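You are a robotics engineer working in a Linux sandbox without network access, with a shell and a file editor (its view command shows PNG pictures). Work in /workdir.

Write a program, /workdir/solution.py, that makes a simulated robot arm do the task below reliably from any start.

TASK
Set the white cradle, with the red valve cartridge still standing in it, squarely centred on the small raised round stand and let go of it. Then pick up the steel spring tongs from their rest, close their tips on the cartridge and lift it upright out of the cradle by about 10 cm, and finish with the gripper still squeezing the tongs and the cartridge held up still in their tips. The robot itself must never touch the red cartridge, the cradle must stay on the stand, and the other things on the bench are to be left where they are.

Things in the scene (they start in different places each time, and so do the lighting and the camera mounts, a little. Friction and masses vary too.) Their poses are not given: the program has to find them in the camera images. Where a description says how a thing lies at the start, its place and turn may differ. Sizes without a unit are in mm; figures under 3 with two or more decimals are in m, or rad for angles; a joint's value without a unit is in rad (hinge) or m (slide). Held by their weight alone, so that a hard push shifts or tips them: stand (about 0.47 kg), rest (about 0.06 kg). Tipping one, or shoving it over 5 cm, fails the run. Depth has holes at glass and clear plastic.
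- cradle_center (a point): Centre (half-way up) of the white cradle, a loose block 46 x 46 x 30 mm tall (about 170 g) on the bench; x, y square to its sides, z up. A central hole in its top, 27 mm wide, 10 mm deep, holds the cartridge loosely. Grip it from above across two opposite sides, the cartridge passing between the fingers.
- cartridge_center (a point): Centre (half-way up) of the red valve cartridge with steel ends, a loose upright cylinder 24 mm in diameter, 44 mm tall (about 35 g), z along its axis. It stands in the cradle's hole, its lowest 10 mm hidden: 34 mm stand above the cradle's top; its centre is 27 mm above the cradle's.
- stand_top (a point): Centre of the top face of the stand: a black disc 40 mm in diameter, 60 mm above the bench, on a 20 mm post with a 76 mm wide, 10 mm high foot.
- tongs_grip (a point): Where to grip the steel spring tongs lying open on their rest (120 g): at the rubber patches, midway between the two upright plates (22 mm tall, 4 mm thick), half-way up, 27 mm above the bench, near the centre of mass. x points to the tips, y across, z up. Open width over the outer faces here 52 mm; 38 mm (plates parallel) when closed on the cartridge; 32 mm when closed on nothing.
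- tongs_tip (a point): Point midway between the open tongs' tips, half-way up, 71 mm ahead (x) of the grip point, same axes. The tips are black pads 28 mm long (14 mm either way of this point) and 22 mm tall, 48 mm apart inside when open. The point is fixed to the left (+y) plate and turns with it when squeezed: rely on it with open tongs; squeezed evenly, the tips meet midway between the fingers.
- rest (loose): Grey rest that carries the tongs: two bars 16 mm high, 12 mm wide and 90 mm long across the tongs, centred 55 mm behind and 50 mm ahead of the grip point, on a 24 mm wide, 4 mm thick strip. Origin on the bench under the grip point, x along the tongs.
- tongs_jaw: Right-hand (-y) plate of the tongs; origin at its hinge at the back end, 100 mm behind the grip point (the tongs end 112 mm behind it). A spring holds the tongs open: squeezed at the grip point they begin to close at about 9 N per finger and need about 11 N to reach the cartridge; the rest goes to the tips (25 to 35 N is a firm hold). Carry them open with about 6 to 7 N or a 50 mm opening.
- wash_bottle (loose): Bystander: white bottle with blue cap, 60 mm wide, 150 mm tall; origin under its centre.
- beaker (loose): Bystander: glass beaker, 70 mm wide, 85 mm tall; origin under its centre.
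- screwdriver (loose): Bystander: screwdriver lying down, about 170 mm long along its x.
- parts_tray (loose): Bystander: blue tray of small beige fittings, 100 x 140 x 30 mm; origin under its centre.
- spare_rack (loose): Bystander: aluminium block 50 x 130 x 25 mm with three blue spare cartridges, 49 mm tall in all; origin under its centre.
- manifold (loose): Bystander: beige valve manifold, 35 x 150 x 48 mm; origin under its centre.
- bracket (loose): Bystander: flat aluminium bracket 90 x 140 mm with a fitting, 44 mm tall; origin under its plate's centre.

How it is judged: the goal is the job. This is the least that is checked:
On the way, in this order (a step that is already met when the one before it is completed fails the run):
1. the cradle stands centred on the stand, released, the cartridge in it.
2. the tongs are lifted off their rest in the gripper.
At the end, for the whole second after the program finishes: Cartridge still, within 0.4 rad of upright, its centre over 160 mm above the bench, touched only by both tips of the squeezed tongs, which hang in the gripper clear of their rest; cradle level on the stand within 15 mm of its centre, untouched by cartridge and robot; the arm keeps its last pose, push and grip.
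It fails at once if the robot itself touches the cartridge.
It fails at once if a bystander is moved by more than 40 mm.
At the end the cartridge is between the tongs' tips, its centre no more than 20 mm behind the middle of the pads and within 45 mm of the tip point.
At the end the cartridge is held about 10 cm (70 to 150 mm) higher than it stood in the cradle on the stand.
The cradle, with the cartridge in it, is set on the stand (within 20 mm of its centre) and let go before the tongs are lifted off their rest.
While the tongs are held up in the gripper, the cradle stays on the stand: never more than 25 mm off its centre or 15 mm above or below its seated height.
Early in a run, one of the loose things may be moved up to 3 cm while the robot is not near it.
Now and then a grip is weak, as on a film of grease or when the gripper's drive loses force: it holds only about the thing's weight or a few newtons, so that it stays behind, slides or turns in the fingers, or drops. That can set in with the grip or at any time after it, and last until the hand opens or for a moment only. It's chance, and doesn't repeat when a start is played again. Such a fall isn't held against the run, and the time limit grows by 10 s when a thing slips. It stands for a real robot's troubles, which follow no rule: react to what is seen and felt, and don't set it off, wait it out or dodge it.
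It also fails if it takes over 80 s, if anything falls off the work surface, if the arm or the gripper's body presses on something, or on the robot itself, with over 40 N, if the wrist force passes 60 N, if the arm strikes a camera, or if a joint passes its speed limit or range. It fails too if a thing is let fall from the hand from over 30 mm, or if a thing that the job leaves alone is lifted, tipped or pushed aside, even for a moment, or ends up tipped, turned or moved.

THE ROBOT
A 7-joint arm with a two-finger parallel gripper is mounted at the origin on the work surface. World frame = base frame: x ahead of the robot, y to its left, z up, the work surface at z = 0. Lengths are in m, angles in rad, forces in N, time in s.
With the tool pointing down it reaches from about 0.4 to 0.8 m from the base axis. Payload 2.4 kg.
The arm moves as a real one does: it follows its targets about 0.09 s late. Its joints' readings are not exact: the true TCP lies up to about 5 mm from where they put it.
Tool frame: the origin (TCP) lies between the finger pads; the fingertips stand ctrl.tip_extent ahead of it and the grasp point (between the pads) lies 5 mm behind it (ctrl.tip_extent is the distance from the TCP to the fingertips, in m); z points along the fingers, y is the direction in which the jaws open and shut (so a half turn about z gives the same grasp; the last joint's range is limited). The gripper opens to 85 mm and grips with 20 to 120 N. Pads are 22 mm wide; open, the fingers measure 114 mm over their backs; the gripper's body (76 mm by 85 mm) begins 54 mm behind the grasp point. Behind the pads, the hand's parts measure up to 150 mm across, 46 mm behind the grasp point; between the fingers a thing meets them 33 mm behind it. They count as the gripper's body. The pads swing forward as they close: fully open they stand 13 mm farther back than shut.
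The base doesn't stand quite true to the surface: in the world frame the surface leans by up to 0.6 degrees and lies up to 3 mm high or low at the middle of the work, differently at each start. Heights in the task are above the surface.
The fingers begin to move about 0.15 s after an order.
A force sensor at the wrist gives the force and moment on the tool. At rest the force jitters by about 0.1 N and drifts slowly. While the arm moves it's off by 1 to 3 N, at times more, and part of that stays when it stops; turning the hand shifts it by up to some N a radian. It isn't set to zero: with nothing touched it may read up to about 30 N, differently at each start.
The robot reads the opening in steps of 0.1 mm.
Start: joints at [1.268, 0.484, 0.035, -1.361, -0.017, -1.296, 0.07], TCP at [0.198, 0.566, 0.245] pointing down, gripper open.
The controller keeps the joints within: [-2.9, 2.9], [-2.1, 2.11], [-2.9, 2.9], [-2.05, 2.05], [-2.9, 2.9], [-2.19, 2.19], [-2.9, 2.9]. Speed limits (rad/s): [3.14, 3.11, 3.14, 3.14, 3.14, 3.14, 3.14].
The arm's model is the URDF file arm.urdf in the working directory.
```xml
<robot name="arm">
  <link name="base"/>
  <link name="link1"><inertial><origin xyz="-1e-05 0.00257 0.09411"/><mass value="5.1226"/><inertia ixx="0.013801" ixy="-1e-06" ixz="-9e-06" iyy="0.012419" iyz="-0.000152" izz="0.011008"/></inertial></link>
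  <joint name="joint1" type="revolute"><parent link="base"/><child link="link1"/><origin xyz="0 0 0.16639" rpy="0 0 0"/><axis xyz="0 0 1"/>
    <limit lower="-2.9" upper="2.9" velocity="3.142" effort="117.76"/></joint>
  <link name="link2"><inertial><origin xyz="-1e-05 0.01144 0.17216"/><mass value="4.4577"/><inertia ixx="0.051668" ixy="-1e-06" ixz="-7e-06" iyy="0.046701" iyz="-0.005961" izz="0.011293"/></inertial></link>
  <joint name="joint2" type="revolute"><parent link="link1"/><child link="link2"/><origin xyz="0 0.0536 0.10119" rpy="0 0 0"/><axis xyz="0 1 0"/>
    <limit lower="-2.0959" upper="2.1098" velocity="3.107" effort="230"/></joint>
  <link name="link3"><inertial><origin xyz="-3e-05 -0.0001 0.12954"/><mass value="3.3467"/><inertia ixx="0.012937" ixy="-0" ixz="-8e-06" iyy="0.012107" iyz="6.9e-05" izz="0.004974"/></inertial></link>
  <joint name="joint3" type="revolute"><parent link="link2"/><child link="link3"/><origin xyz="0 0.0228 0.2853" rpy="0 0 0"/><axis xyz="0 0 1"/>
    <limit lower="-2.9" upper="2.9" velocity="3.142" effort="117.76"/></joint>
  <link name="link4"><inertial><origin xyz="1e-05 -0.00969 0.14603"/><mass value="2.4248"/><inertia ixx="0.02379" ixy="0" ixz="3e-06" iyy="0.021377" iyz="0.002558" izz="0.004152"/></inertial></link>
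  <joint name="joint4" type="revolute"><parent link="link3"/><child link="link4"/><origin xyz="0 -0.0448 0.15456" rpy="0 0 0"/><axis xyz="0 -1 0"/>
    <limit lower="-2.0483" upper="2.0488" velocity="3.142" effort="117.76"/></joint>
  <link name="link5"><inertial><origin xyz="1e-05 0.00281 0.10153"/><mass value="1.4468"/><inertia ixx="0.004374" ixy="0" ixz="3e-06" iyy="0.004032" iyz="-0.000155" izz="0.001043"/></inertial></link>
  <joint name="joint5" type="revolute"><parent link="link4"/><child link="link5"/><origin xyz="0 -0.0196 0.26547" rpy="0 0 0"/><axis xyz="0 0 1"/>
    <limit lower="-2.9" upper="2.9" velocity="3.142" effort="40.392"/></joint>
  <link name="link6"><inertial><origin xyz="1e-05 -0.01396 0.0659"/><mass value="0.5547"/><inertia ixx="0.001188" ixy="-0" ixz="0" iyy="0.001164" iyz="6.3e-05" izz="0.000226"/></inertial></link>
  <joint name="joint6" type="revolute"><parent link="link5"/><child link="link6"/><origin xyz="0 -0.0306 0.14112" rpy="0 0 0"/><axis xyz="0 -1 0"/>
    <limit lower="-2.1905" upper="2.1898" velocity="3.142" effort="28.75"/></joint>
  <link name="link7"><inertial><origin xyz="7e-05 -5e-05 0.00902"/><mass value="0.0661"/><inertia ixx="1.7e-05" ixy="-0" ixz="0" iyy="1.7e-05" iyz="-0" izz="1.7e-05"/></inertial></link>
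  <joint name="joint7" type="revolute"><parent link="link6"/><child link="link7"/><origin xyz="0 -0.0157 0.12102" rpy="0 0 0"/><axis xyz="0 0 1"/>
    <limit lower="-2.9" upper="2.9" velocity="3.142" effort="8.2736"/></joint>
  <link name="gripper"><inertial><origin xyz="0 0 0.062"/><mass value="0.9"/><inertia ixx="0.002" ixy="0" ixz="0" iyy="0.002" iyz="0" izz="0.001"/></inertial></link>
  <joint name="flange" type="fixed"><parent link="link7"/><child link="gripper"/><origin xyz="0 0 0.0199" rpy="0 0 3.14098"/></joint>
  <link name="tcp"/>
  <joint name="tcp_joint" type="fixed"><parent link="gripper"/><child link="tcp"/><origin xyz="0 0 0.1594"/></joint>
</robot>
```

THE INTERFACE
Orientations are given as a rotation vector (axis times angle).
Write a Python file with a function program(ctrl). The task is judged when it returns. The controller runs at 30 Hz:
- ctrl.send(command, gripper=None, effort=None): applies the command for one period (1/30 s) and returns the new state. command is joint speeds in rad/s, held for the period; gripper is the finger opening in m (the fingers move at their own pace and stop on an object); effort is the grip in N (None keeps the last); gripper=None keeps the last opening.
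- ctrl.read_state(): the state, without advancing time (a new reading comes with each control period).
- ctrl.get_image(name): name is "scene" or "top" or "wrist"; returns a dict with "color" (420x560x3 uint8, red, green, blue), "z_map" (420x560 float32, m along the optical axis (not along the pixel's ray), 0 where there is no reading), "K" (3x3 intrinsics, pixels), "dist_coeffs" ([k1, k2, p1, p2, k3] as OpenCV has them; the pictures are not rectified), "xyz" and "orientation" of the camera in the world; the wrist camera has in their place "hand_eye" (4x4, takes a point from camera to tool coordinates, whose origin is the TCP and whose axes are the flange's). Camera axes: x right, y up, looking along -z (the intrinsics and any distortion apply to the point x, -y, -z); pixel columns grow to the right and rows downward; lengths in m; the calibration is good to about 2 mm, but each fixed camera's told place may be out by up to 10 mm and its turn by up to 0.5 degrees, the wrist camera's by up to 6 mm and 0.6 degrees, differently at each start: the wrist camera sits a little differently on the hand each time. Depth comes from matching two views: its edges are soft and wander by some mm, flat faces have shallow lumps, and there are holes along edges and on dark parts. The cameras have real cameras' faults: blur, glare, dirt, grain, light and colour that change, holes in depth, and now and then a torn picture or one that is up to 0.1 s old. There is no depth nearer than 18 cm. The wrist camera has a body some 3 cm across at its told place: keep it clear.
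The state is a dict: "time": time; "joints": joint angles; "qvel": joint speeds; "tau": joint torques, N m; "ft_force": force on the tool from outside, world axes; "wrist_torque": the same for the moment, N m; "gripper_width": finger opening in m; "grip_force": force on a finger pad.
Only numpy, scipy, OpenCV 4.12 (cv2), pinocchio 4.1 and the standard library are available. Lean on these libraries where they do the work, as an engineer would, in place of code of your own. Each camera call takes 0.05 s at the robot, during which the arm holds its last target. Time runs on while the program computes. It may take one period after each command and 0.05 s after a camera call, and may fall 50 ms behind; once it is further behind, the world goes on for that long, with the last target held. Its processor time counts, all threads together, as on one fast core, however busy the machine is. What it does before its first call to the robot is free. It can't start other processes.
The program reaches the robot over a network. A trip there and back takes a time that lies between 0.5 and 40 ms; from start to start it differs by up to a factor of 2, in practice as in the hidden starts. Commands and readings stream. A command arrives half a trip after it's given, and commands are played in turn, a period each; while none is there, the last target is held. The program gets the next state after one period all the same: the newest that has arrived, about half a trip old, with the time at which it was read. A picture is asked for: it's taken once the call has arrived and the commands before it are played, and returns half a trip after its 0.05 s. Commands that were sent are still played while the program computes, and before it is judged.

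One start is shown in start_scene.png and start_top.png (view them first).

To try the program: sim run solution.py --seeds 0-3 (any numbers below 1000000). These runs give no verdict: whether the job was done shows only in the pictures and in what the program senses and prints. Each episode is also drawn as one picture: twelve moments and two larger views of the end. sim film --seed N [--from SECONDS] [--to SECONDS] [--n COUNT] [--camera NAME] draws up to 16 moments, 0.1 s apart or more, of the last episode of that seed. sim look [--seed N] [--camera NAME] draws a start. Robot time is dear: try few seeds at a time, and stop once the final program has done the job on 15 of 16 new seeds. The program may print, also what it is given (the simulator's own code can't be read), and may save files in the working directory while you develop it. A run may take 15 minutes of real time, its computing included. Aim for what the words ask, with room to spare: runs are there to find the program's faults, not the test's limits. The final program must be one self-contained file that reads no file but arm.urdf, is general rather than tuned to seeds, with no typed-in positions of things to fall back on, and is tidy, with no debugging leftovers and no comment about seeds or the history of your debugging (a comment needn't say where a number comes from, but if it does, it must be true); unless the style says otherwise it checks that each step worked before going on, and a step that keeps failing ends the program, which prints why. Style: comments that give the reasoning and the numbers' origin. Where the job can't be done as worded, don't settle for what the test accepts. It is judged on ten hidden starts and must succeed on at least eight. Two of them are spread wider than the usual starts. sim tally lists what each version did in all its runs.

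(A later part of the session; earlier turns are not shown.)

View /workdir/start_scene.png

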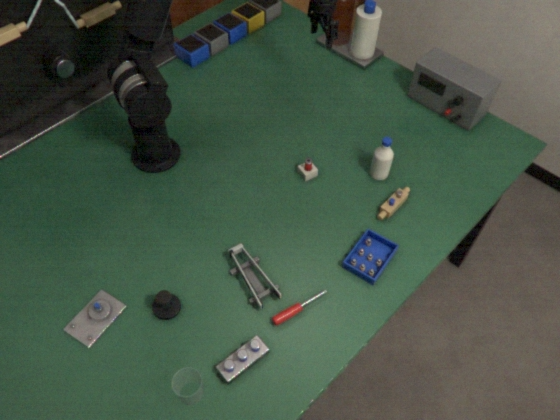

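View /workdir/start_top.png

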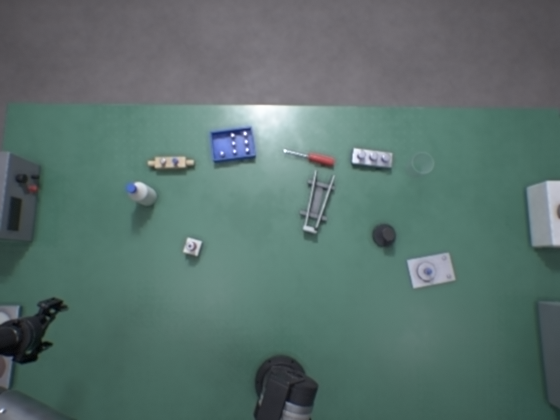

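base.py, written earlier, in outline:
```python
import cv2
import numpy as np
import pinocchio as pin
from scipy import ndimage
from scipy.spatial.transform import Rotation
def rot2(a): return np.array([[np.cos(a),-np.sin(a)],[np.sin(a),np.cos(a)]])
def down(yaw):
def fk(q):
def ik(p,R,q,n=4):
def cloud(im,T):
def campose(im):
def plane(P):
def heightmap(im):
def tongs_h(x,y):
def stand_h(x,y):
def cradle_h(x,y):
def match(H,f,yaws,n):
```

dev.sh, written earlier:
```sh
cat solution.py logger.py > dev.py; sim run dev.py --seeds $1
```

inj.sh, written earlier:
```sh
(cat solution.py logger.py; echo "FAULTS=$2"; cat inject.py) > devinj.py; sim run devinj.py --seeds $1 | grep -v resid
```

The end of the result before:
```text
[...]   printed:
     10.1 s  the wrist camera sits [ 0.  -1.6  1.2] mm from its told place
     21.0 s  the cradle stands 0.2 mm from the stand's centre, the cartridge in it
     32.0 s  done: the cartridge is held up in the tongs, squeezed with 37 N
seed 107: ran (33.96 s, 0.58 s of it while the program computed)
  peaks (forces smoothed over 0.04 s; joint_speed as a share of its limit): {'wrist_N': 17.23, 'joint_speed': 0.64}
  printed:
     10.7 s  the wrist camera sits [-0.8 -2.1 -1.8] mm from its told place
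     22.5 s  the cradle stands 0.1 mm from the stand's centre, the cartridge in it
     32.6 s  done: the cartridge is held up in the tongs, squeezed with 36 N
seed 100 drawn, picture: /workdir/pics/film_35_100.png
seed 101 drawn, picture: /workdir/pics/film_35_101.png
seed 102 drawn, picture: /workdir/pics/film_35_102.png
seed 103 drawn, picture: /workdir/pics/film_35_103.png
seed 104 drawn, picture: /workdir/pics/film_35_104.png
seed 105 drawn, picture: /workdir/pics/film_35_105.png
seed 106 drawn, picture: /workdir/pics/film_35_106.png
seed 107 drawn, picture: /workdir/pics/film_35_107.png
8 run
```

```bash
cd /workdir; sim run solution.py --seeds 108-115 | grep -v drawn; python - <<'E'
import cv2,glob,numpy as np
for name,r in(('m',range(100,108)),('m2',range(108,116))):
    im=[cv2.resize(cv2.imread(glob.glob(f'pics/film_*_{s}.png')[0])[675:],None,fx=.8,fy=.8) for s in r]
    cv2.imwrite(f'pics/{name}.png',np.vstack([np.hstack(im[i:i+2]) for i in range(0,8,2)]))
E
```

View /workdir/pics/m.png

View /workdir/pics/m2.png

```text
seed 108: ran (33.45 s, 0.61 s of it while the program computed)
  peaks (forces smoothed over 0.04 s; joint_speed as a share of its limit): {'wrist_N': 12.29, 'joint_speed': 0.64}
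  printed:
     10.2 s  the wrist camera sits [ 4.2 -0.9 -3.7] mm from its told place
     21.2 s  the cradle stands 1.5 mm from the stand's centre, the cartridge in it
     32.1 s  done: the cartridge is held up in the tongs, squeezed with 37 N
seed 109: ran (37.92 s, 1.22 s of it while the program computed)
  peaks (forces smoothed over 0.04 s; joint_speed as a share of its limit): {'wrist_N': 10.3, 'joint_speed': 0.64}
  printed:
     11.5 s  the wrist camera sits [-1.1 -8.2 -0.8] mm from its told place
     22.7 s  the cradle stands 1.4 mm from the stand's centre, the cartridge in it
     36.5 s  done: the cartridge is held up in the tongs, squeezed with 35 N
seed 110: ran (38.61 s, 0.61 s of it while the program computed)
  peaks (forces smoothed over 0.04 s; joint_speed as a share of its limit): {'wrist_N': 11.45, 'joint_speed': 0.64}
  printed:
     12.1 s  the wrist camera sits [ 3.7 -1.5  3.6] mm from its told place
     23.4 s  place_cradle: the cradle is not seen standing level
     25.7 s  the cradle stands 1.7 mm from the stand's centre, the cartridge in it
     37.2 s  done: the cartridge is held up in the tongs, squeezed with 35 N
seed 111: ran (39.18 s, 1.2 s of it while the program computed)
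  peaks (forces smoothed over 0.04 s; joint_speed as a share of its limit): {'wrist_N': 12.07, 'joint_speed': 0.64}
  printed:
     10.7 s  the wrist camera sits [ 1.4 -2.9 -1. ] mm from its told place
     23.6 s  the cradle stands 1.3 mm from the stand's centre, the cartridge in it
     37.8 s  done: the cartridge is held up in the tongs, squeezed with 35 N
seed 112: ran (35.48 s, 0.61 s of it while the program computed)
  peaks (forces smoothed over 0.04 s; joint_speed as a share of its limit): {'wrist_N': 14.47, 'joint_speed': 0.64}
  printed:
     10.9 s  the wrist camera sits [-1.1 -5.1  0.7] mm from its told place
     22.3 s  the cradle stands 1.1 mm from the stand's centre, the cartridge in it
     34.1 s  done: the cartridge is held up in the tongs, squeezed with 36 N
seed 113: ran (35.06 s, 0.5 s of it while the program computed)
  peaks (forces smoothed over 0.04 s; joint_speed as a share of its limit): {'wrist_N': 15.45, 'joint_speed': 0.64}
  printed:
     10.8 s  the wrist camera sits [-4.3 -3.4  0.3] mm from its told place
     23.0 s  the cradle stands 1.0 mm from the stand's centre, the cartridge in it
     33.7 s  done: the cartridge is held up in the tongs, squeezed with 35 N
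seed 114: ran (37.88 s, 1.18 s of it while the program computed)
  peaks (forces smoothed over 0.04 s; joint_speed as a share of its limit): {'wrist_N': 11.81, 'joint_speed': 0.64}
  printed:
     10.7 s  the wrist camera sits [ 1.9 -1.1 -3.3] mm from its told place
     22.6 s  the cradle stands 1.8 mm from the stand's centre, the cartridge in it
     36.5 s  done: the cartridge is held up in the tongs, squeezed with 36 N
seed 115: ran (35.91 s, 0.57 s of it while the program computed)
  peaks (forces smoothed over 0.04 s; joint_speed as a share of its limit): {'wrist_N': 16.76, 'joint_speed': 0.67}
  printed:
     10.9 s  the wrist camera sits [-3.  -0.8 -8. ] mm from its told place
     23.1 s  the cradle stands 1.2 mm from the stand's centre, the cartridge in it
     34.5 s  done: the cartridge is held up in the tongs, squeezed with 35 N
8 run
```

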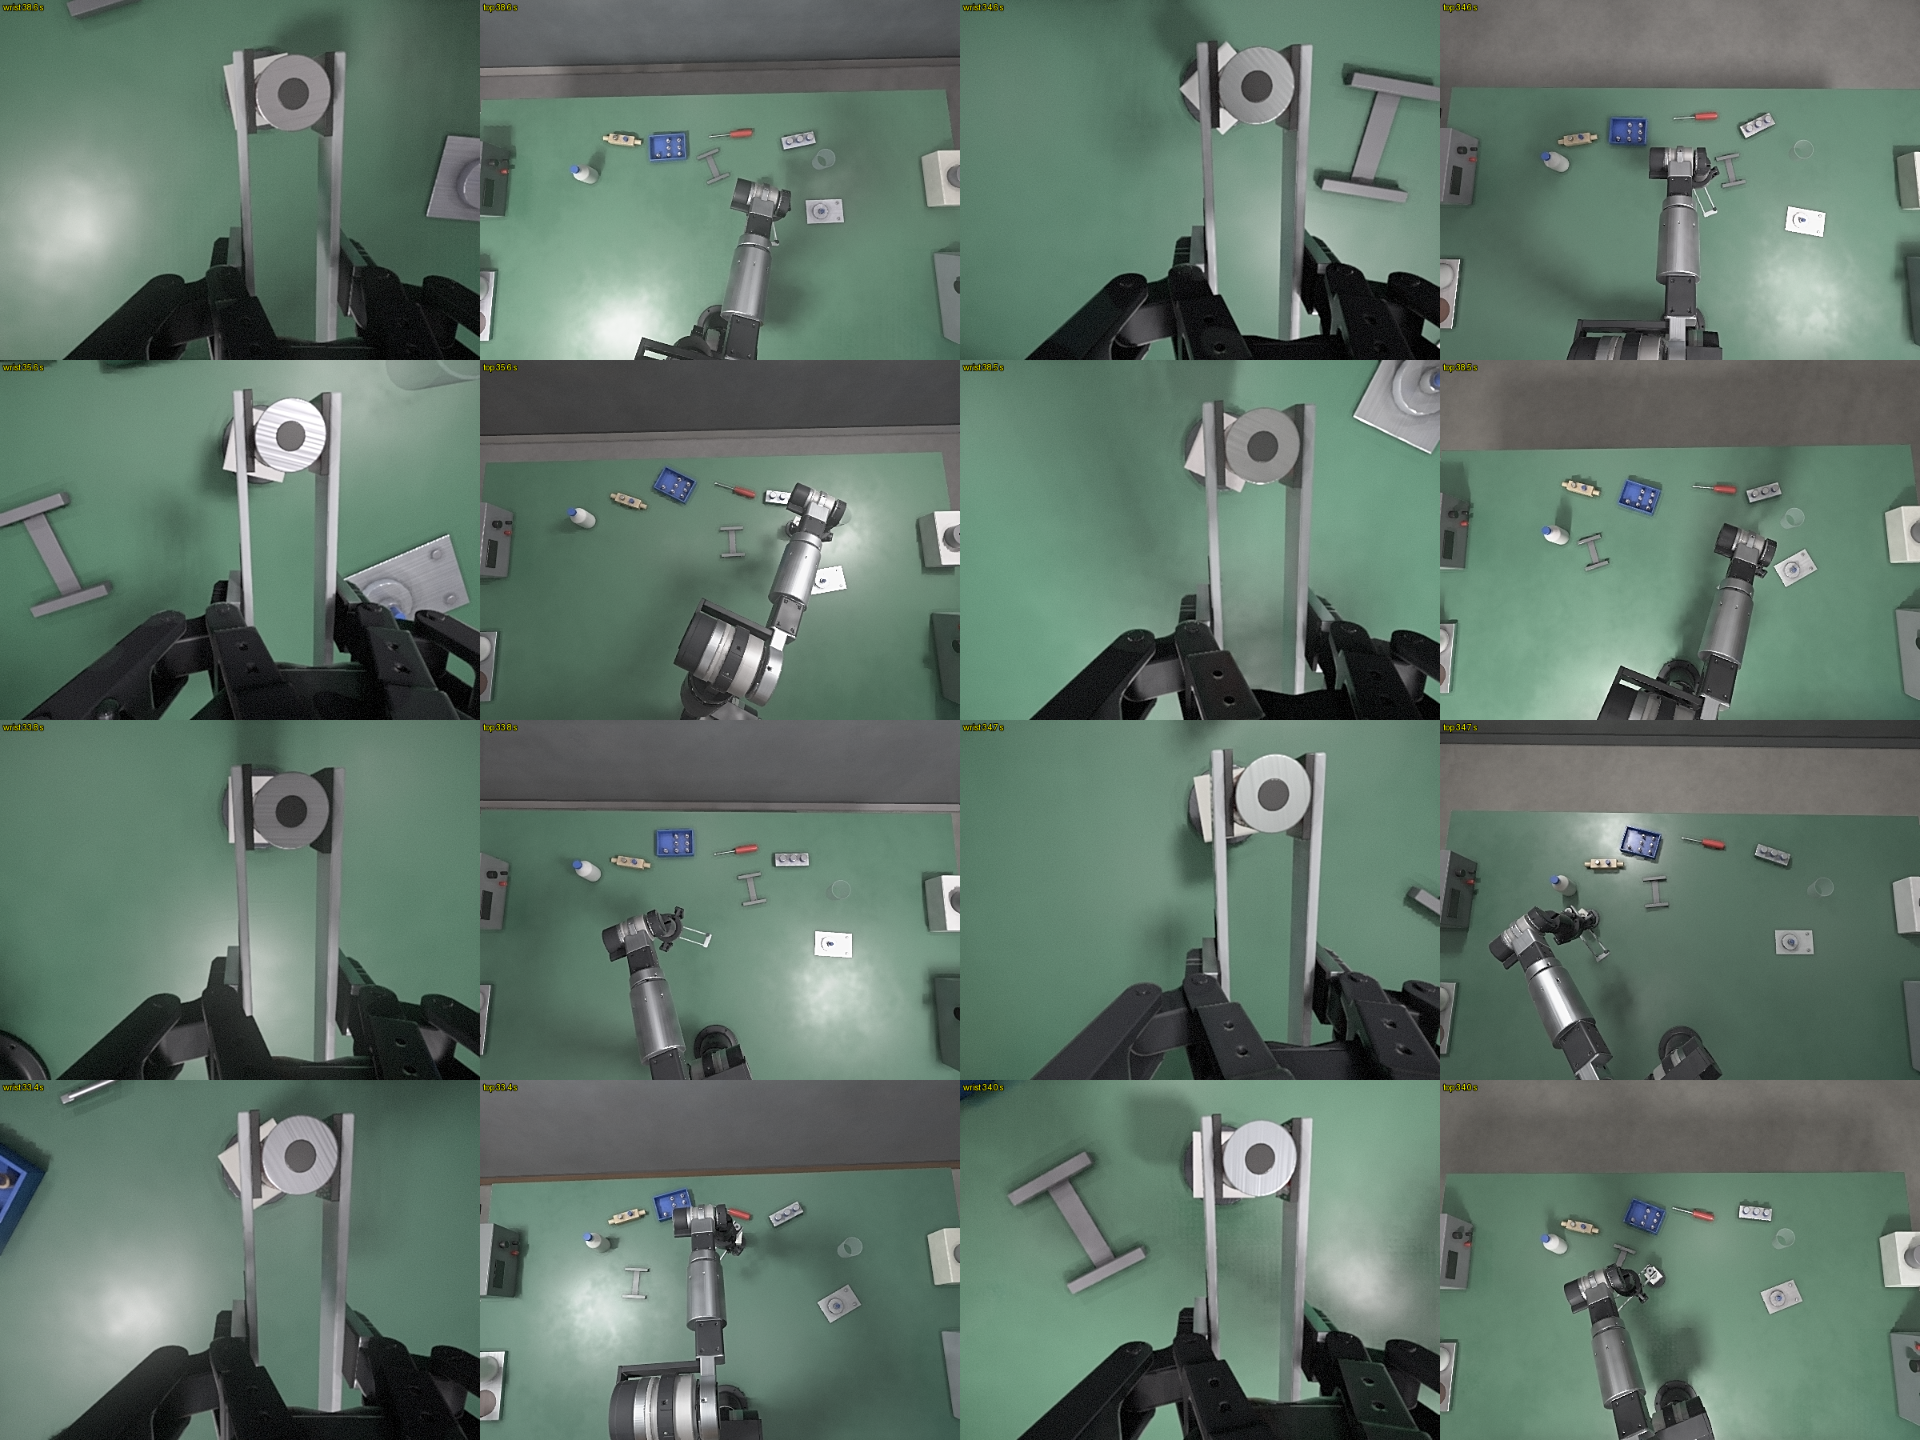

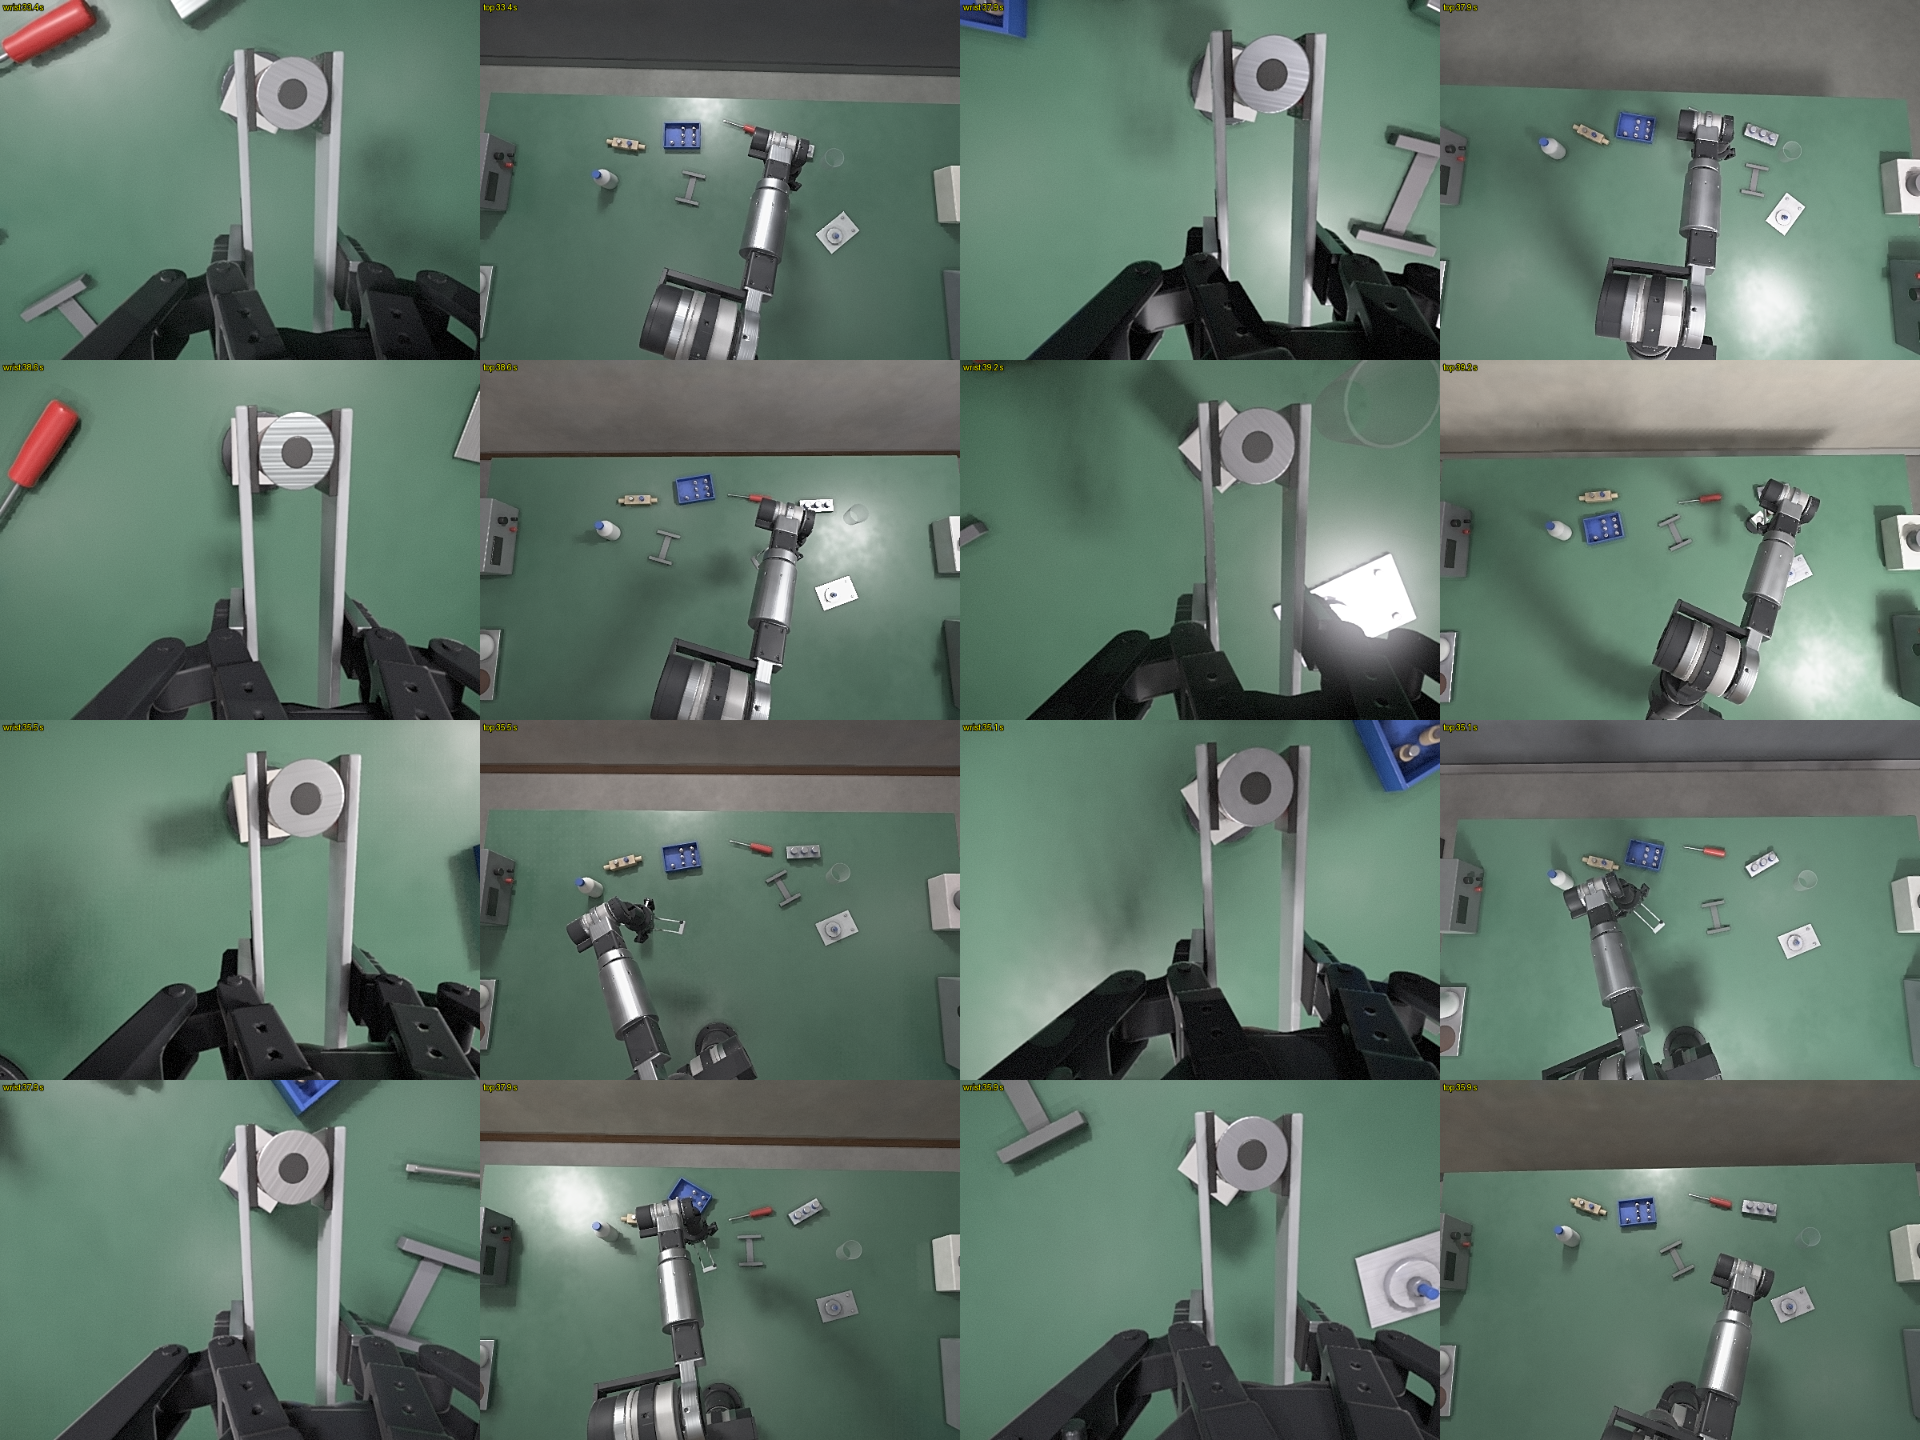

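```bash
cd /workdir; sim film --seed 110 --from 22.6 --to 25.7 --n 8 --camera wrist; sim tally | tail -40; cp $(ls -t pics/part_* | head -1) pics/m.png
```

View /workdir/pics/m.png

```bash
cd /workdir; sed -n 1,75p solution.py; cat > t8.py <<'E'
from solution import *
import pickle,glob
from base import fk
r=[]
for f in sorted(glob.glob('data/r_*')):
    I,S=pickle.load(open(f,'rb'))
    for n,im,s in I:
        T=fk(s['joints'])
        if n!='wrist' or s['gripper_width']<.06 or not .18<T[2,3]<.25:continue
        im['z_map']=im['z_map'].astype(np.float32);v=View(im,T@im['hand_eye']);near=(T@[.02,0,0,1])[:2]
        for base in(0,.06):
            if not len(v.faces(near,.03,base+.064)) or (base==0 and not len(v.faces(near,.04,.03))):continue
            F=v.faces(near,.05,base+.03)
            if F:r.append((base,*sorted(cv2.minAreaRect(F[0]*1000)[1])))
r=np.array(r)
for b in(0,.06):
    k=r[(r[:,0]==b)&(r[:,1]>25)];print(b,len(k),np.sort(k[:,1])[:8].round(1),np.median(k[:,1:],0).round(1),np.sort(k[:,2])[-4:].round(1))
E
python t8.py
```

```text
picture: /workdir/pics/part_4_110.png
versions 1-4: 6 runs
version 5, dev.py: 4 runs, on seeds 3-6; peak wrist force 14 N, highest fall 0 mm, largest shift of a thing to be left alone 0 mm
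version 6, devinj.py: 1 runs, on seeds 7; peak wrist force 10 N, highest fall 55 mm, largest shift of a thing to be left alone 0 mm
version 7, devinj.py: 1 runs, on seeds 8; peak wrist force 18 N, highest fall 1 mm, largest shift of a thing to be left alone 0 mm
version 8, devinj.py: 1 runs, on seeds 9; peak wrist force 12 N, highest fall 66 mm, largest shift of a thing to be left alone 0 mm
version 9, devinj.py: 1 runs, on seeds 10; peak wrist force 13 N, highest fall 62 mm, largest shift of a thing to be left alone 0 mm
version 10, dev.py: 8 runs, on seeds 11-18; peak wrist force 14 N, highest fall 0 mm, largest shift of a thing to be left alone 0 mm
version 11, devinj.py: 1 runs, on seeds 19; peak wrist force 14 N, highest fall 63 mm, largest shift of a thing to be left alone 0 mm
version 12, devinj.py: 1 runs, on seeds 16; peak wrist force 12 N, highest fall 133 mm, largest shift of a thing to be left alone 0 mm
version 13, devinj.py: 1 runs, on seeds 16; peak wrist force 27 N, highest fall 121 mm, largest shift of a thing to be left alone 0 mm
version 14, devinj.py: 1 runs, on seeds 12; peak wrist force 13 N, highest fall 120 mm, largest shift of a thing to be left alone 0 mm
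version 15, devinj.py: 1 runs, on seeds 10; peak wrist force 23 N, highest fall 0 mm, largest shift of a thing to be left alone 0 mm
version 16, solution.py as it stands: 16 runs, on seeds 100-115; peak wrist force 17 N, highest fall 0 mm, largest shift of a thing to be left alone 0 mm
```

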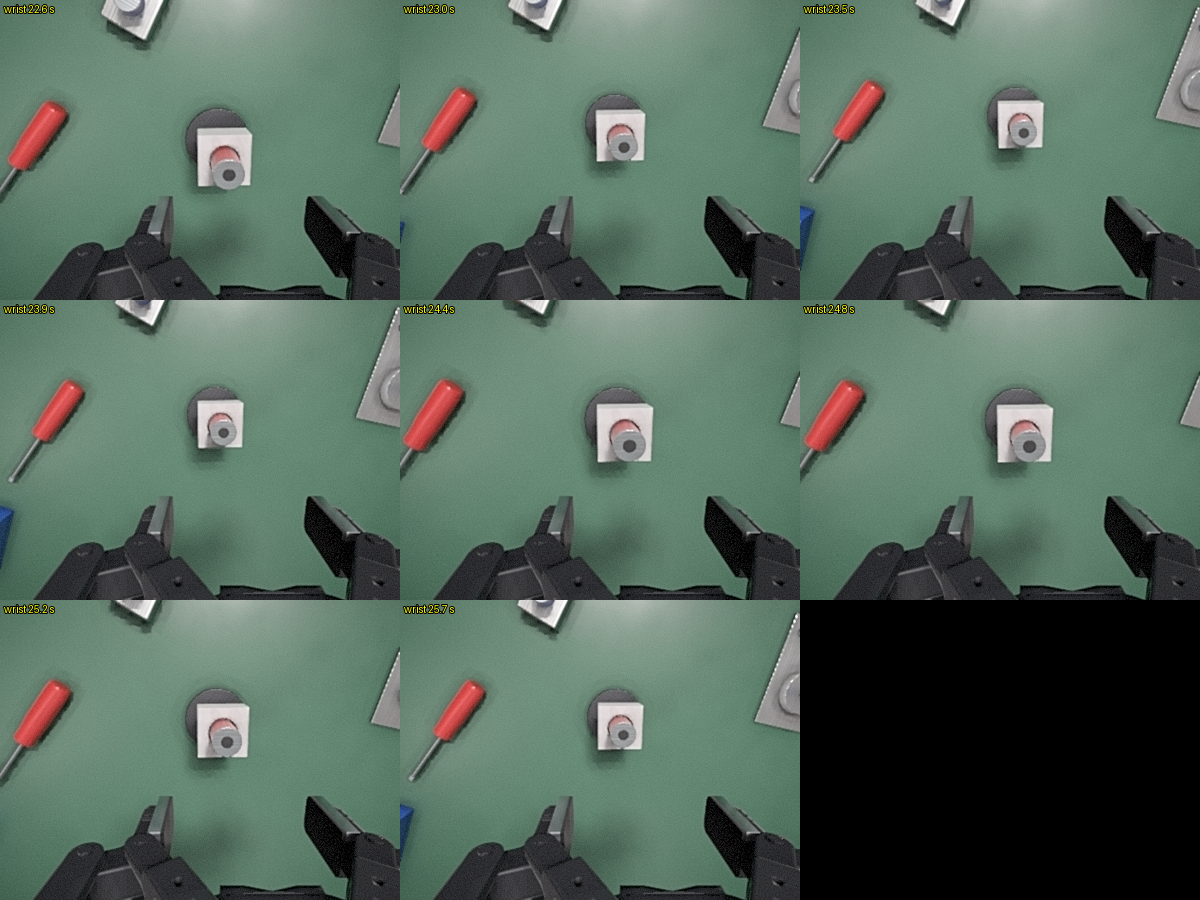

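```text
"""Set the cradle on the stand, then lift the cartridge out of it with the tongs.

The top camera gives the rough layout; every grip is aimed with the wrist camera.
That camera's told place may be 6 mm out, more than the cradle grip can bear, so it is
first calibrated on the stand: sideways by turning the hand, in height by touch.
Each grip is watched (opening, grip force, wrist picture); a thing that slips is put
down or found again, and gripped anew.

A pose is (x, y, z, yaw) of the TCP with the tool pointing down; yaw is the heading of
the tool's x axis, the side on which the wrist camera sits. Units: m, rad, N, s.
"""
import cv2
import numpy as np
import pinocchio as pin
from scipy import ndimage
from scipy.optimize import least_squares
from scipy.spatial.transform import Rotation

cv2.setNumThreads(1)  # the time of all threads counts, so more of them gain nothing

# Sizes from the task sheet.
DT = 1 / 30
CRADLE_W, CRADLE_H = 0.046, 0.030
CARTRIDGE_R, CARTRIDGE_OUT = 0.012, 0.034
STAND_R, STAND_H, FOOT_R, FOOT_H = 0.020, 0.060, 0.038, 0.010
TONGS_H, TONGS_BACK, TONGS_FRONT, TIP_AHEAD, REST_H = 0.022, -0.112, 0.085, 0.071, 0.016
GRASP_BEHIND = 0.005
PALM_BEHIND = GRASP_BEHIND + 0.033
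BOTTLE_H, BEAKER_H = 0.150, 0.085
LIFT = 0.100
# A plate's centre line is at |y| = PLATE_Y + PLATE_SLOPE * x: the open tongs are 52 mm wide
# over 4 mm plates at the grip point and 38 mm wide at the hinge, 100 mm behind it.
PLATE_Y, PLATE_SLOPE = 0.024, 0.07

# TCP above the cradle's underside: the palm clears the cartridge by 5 mm, which leaves
# the pads about 10 mm of the cradle's sides.
CRADLE_GRIP_Z = CRADLE_H + CARTRIDGE_OUT - PALM_BEHIND + 0.005
# The tips' middle above the cradle's top: 7 mm clear of it, all of the pads on the cartridge.
TIPS_ABOVE = 0.018
# Faces are measured from about the same distance as in the calibration, so that the
# calibration also takes up the error in the camera's turn.
LOOK_ABOVE = 0.150
TRAVEL_Z = BOTTLE_H + 0.040  # the fingertips pass 26 mm over the tallest thing

OPEN = 0.072  # 10 mm to spare on either side of the tongs, 13 mm for the cradle
CRADLE_SHUT = 0.041  # if the cradle slips out, the fingers stop well short of the cartridge
TONGS_CARRY = 0.049  # just into the spring: about 9 N, the tips still 43 mm apart
SPRING_FORCE = 6.0  # with less than this the open tongs are not properly held
TONGS_SHUT = 0.028  # less than the 32 mm of empty tongs, so the effort sets the squeeze
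GRIP_FORCE = 32.0  # "25 to 35 N is a firm hold" on the tongs; ample for the 2 N cradle

# Boxes around the hand and its load, in tool axes: back, front, half width, underside above the TCP.
HAND = [(-0.015, 0.015, 0.052, -0.014),  # fingers, at the OPEN width
        (-0.022, 0.022, 0.075, 0.035),  # knuckles
        (-0.040, 0.040, 0.045, 0.055),  # body
        (0.000, 0.095, 0.045, 0.100)]  # camera
WITH_CRADLE = HAND + [(-0.025, 0.025, 0.025, -CRADLE_GRIP_Z)]
WITH_TONGS = HAND + [(TONGS_BACK, TONGS_FRONT, 0.033, -0.012)]

SLIP = 0.004  # a held thing that moved this far has slipped: two of the 2 mm steps it is measured in
TRIES = 5


class Failed(Exception):
    """A step did not work; the message says why."""


# ---------------------------------------------------------------- geometry

def rot2(angle):
    c, s = np.cos(angle), np.sin(angle)
    return np.array([[c, -s], [s, c]])


def azimuth(p):
0 40 [45.  45.1 45.2 45.2 45.2 45.3 45.3 45.3] [45.6 46.1] [46.5 46.5 46.6 46.7]
0.06 42 [44.5 44.8 44.9 44.9 44.9 45.  45.  45.1] [45.3 45.8] [46.4 46.5 46.5 47.1]
```

```bash
cd /workdir; rm -rf data __pycache__ t[0-9].py tr.py show.py base.py grab.py survey*.py dev.py devinj.py dev.sh inj.sh inject.py logger.py; ls; sim tally | tail -1
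```

```text
arm.urdf
pics
solution.py
start_scene.png
start_top.png
version 16, solution.py as it stands: 16 runs, on seeds 100-115; peak wrist force 17 N, highest fall 0 mm, largest shift of a thing to be left alone 0 mm
```

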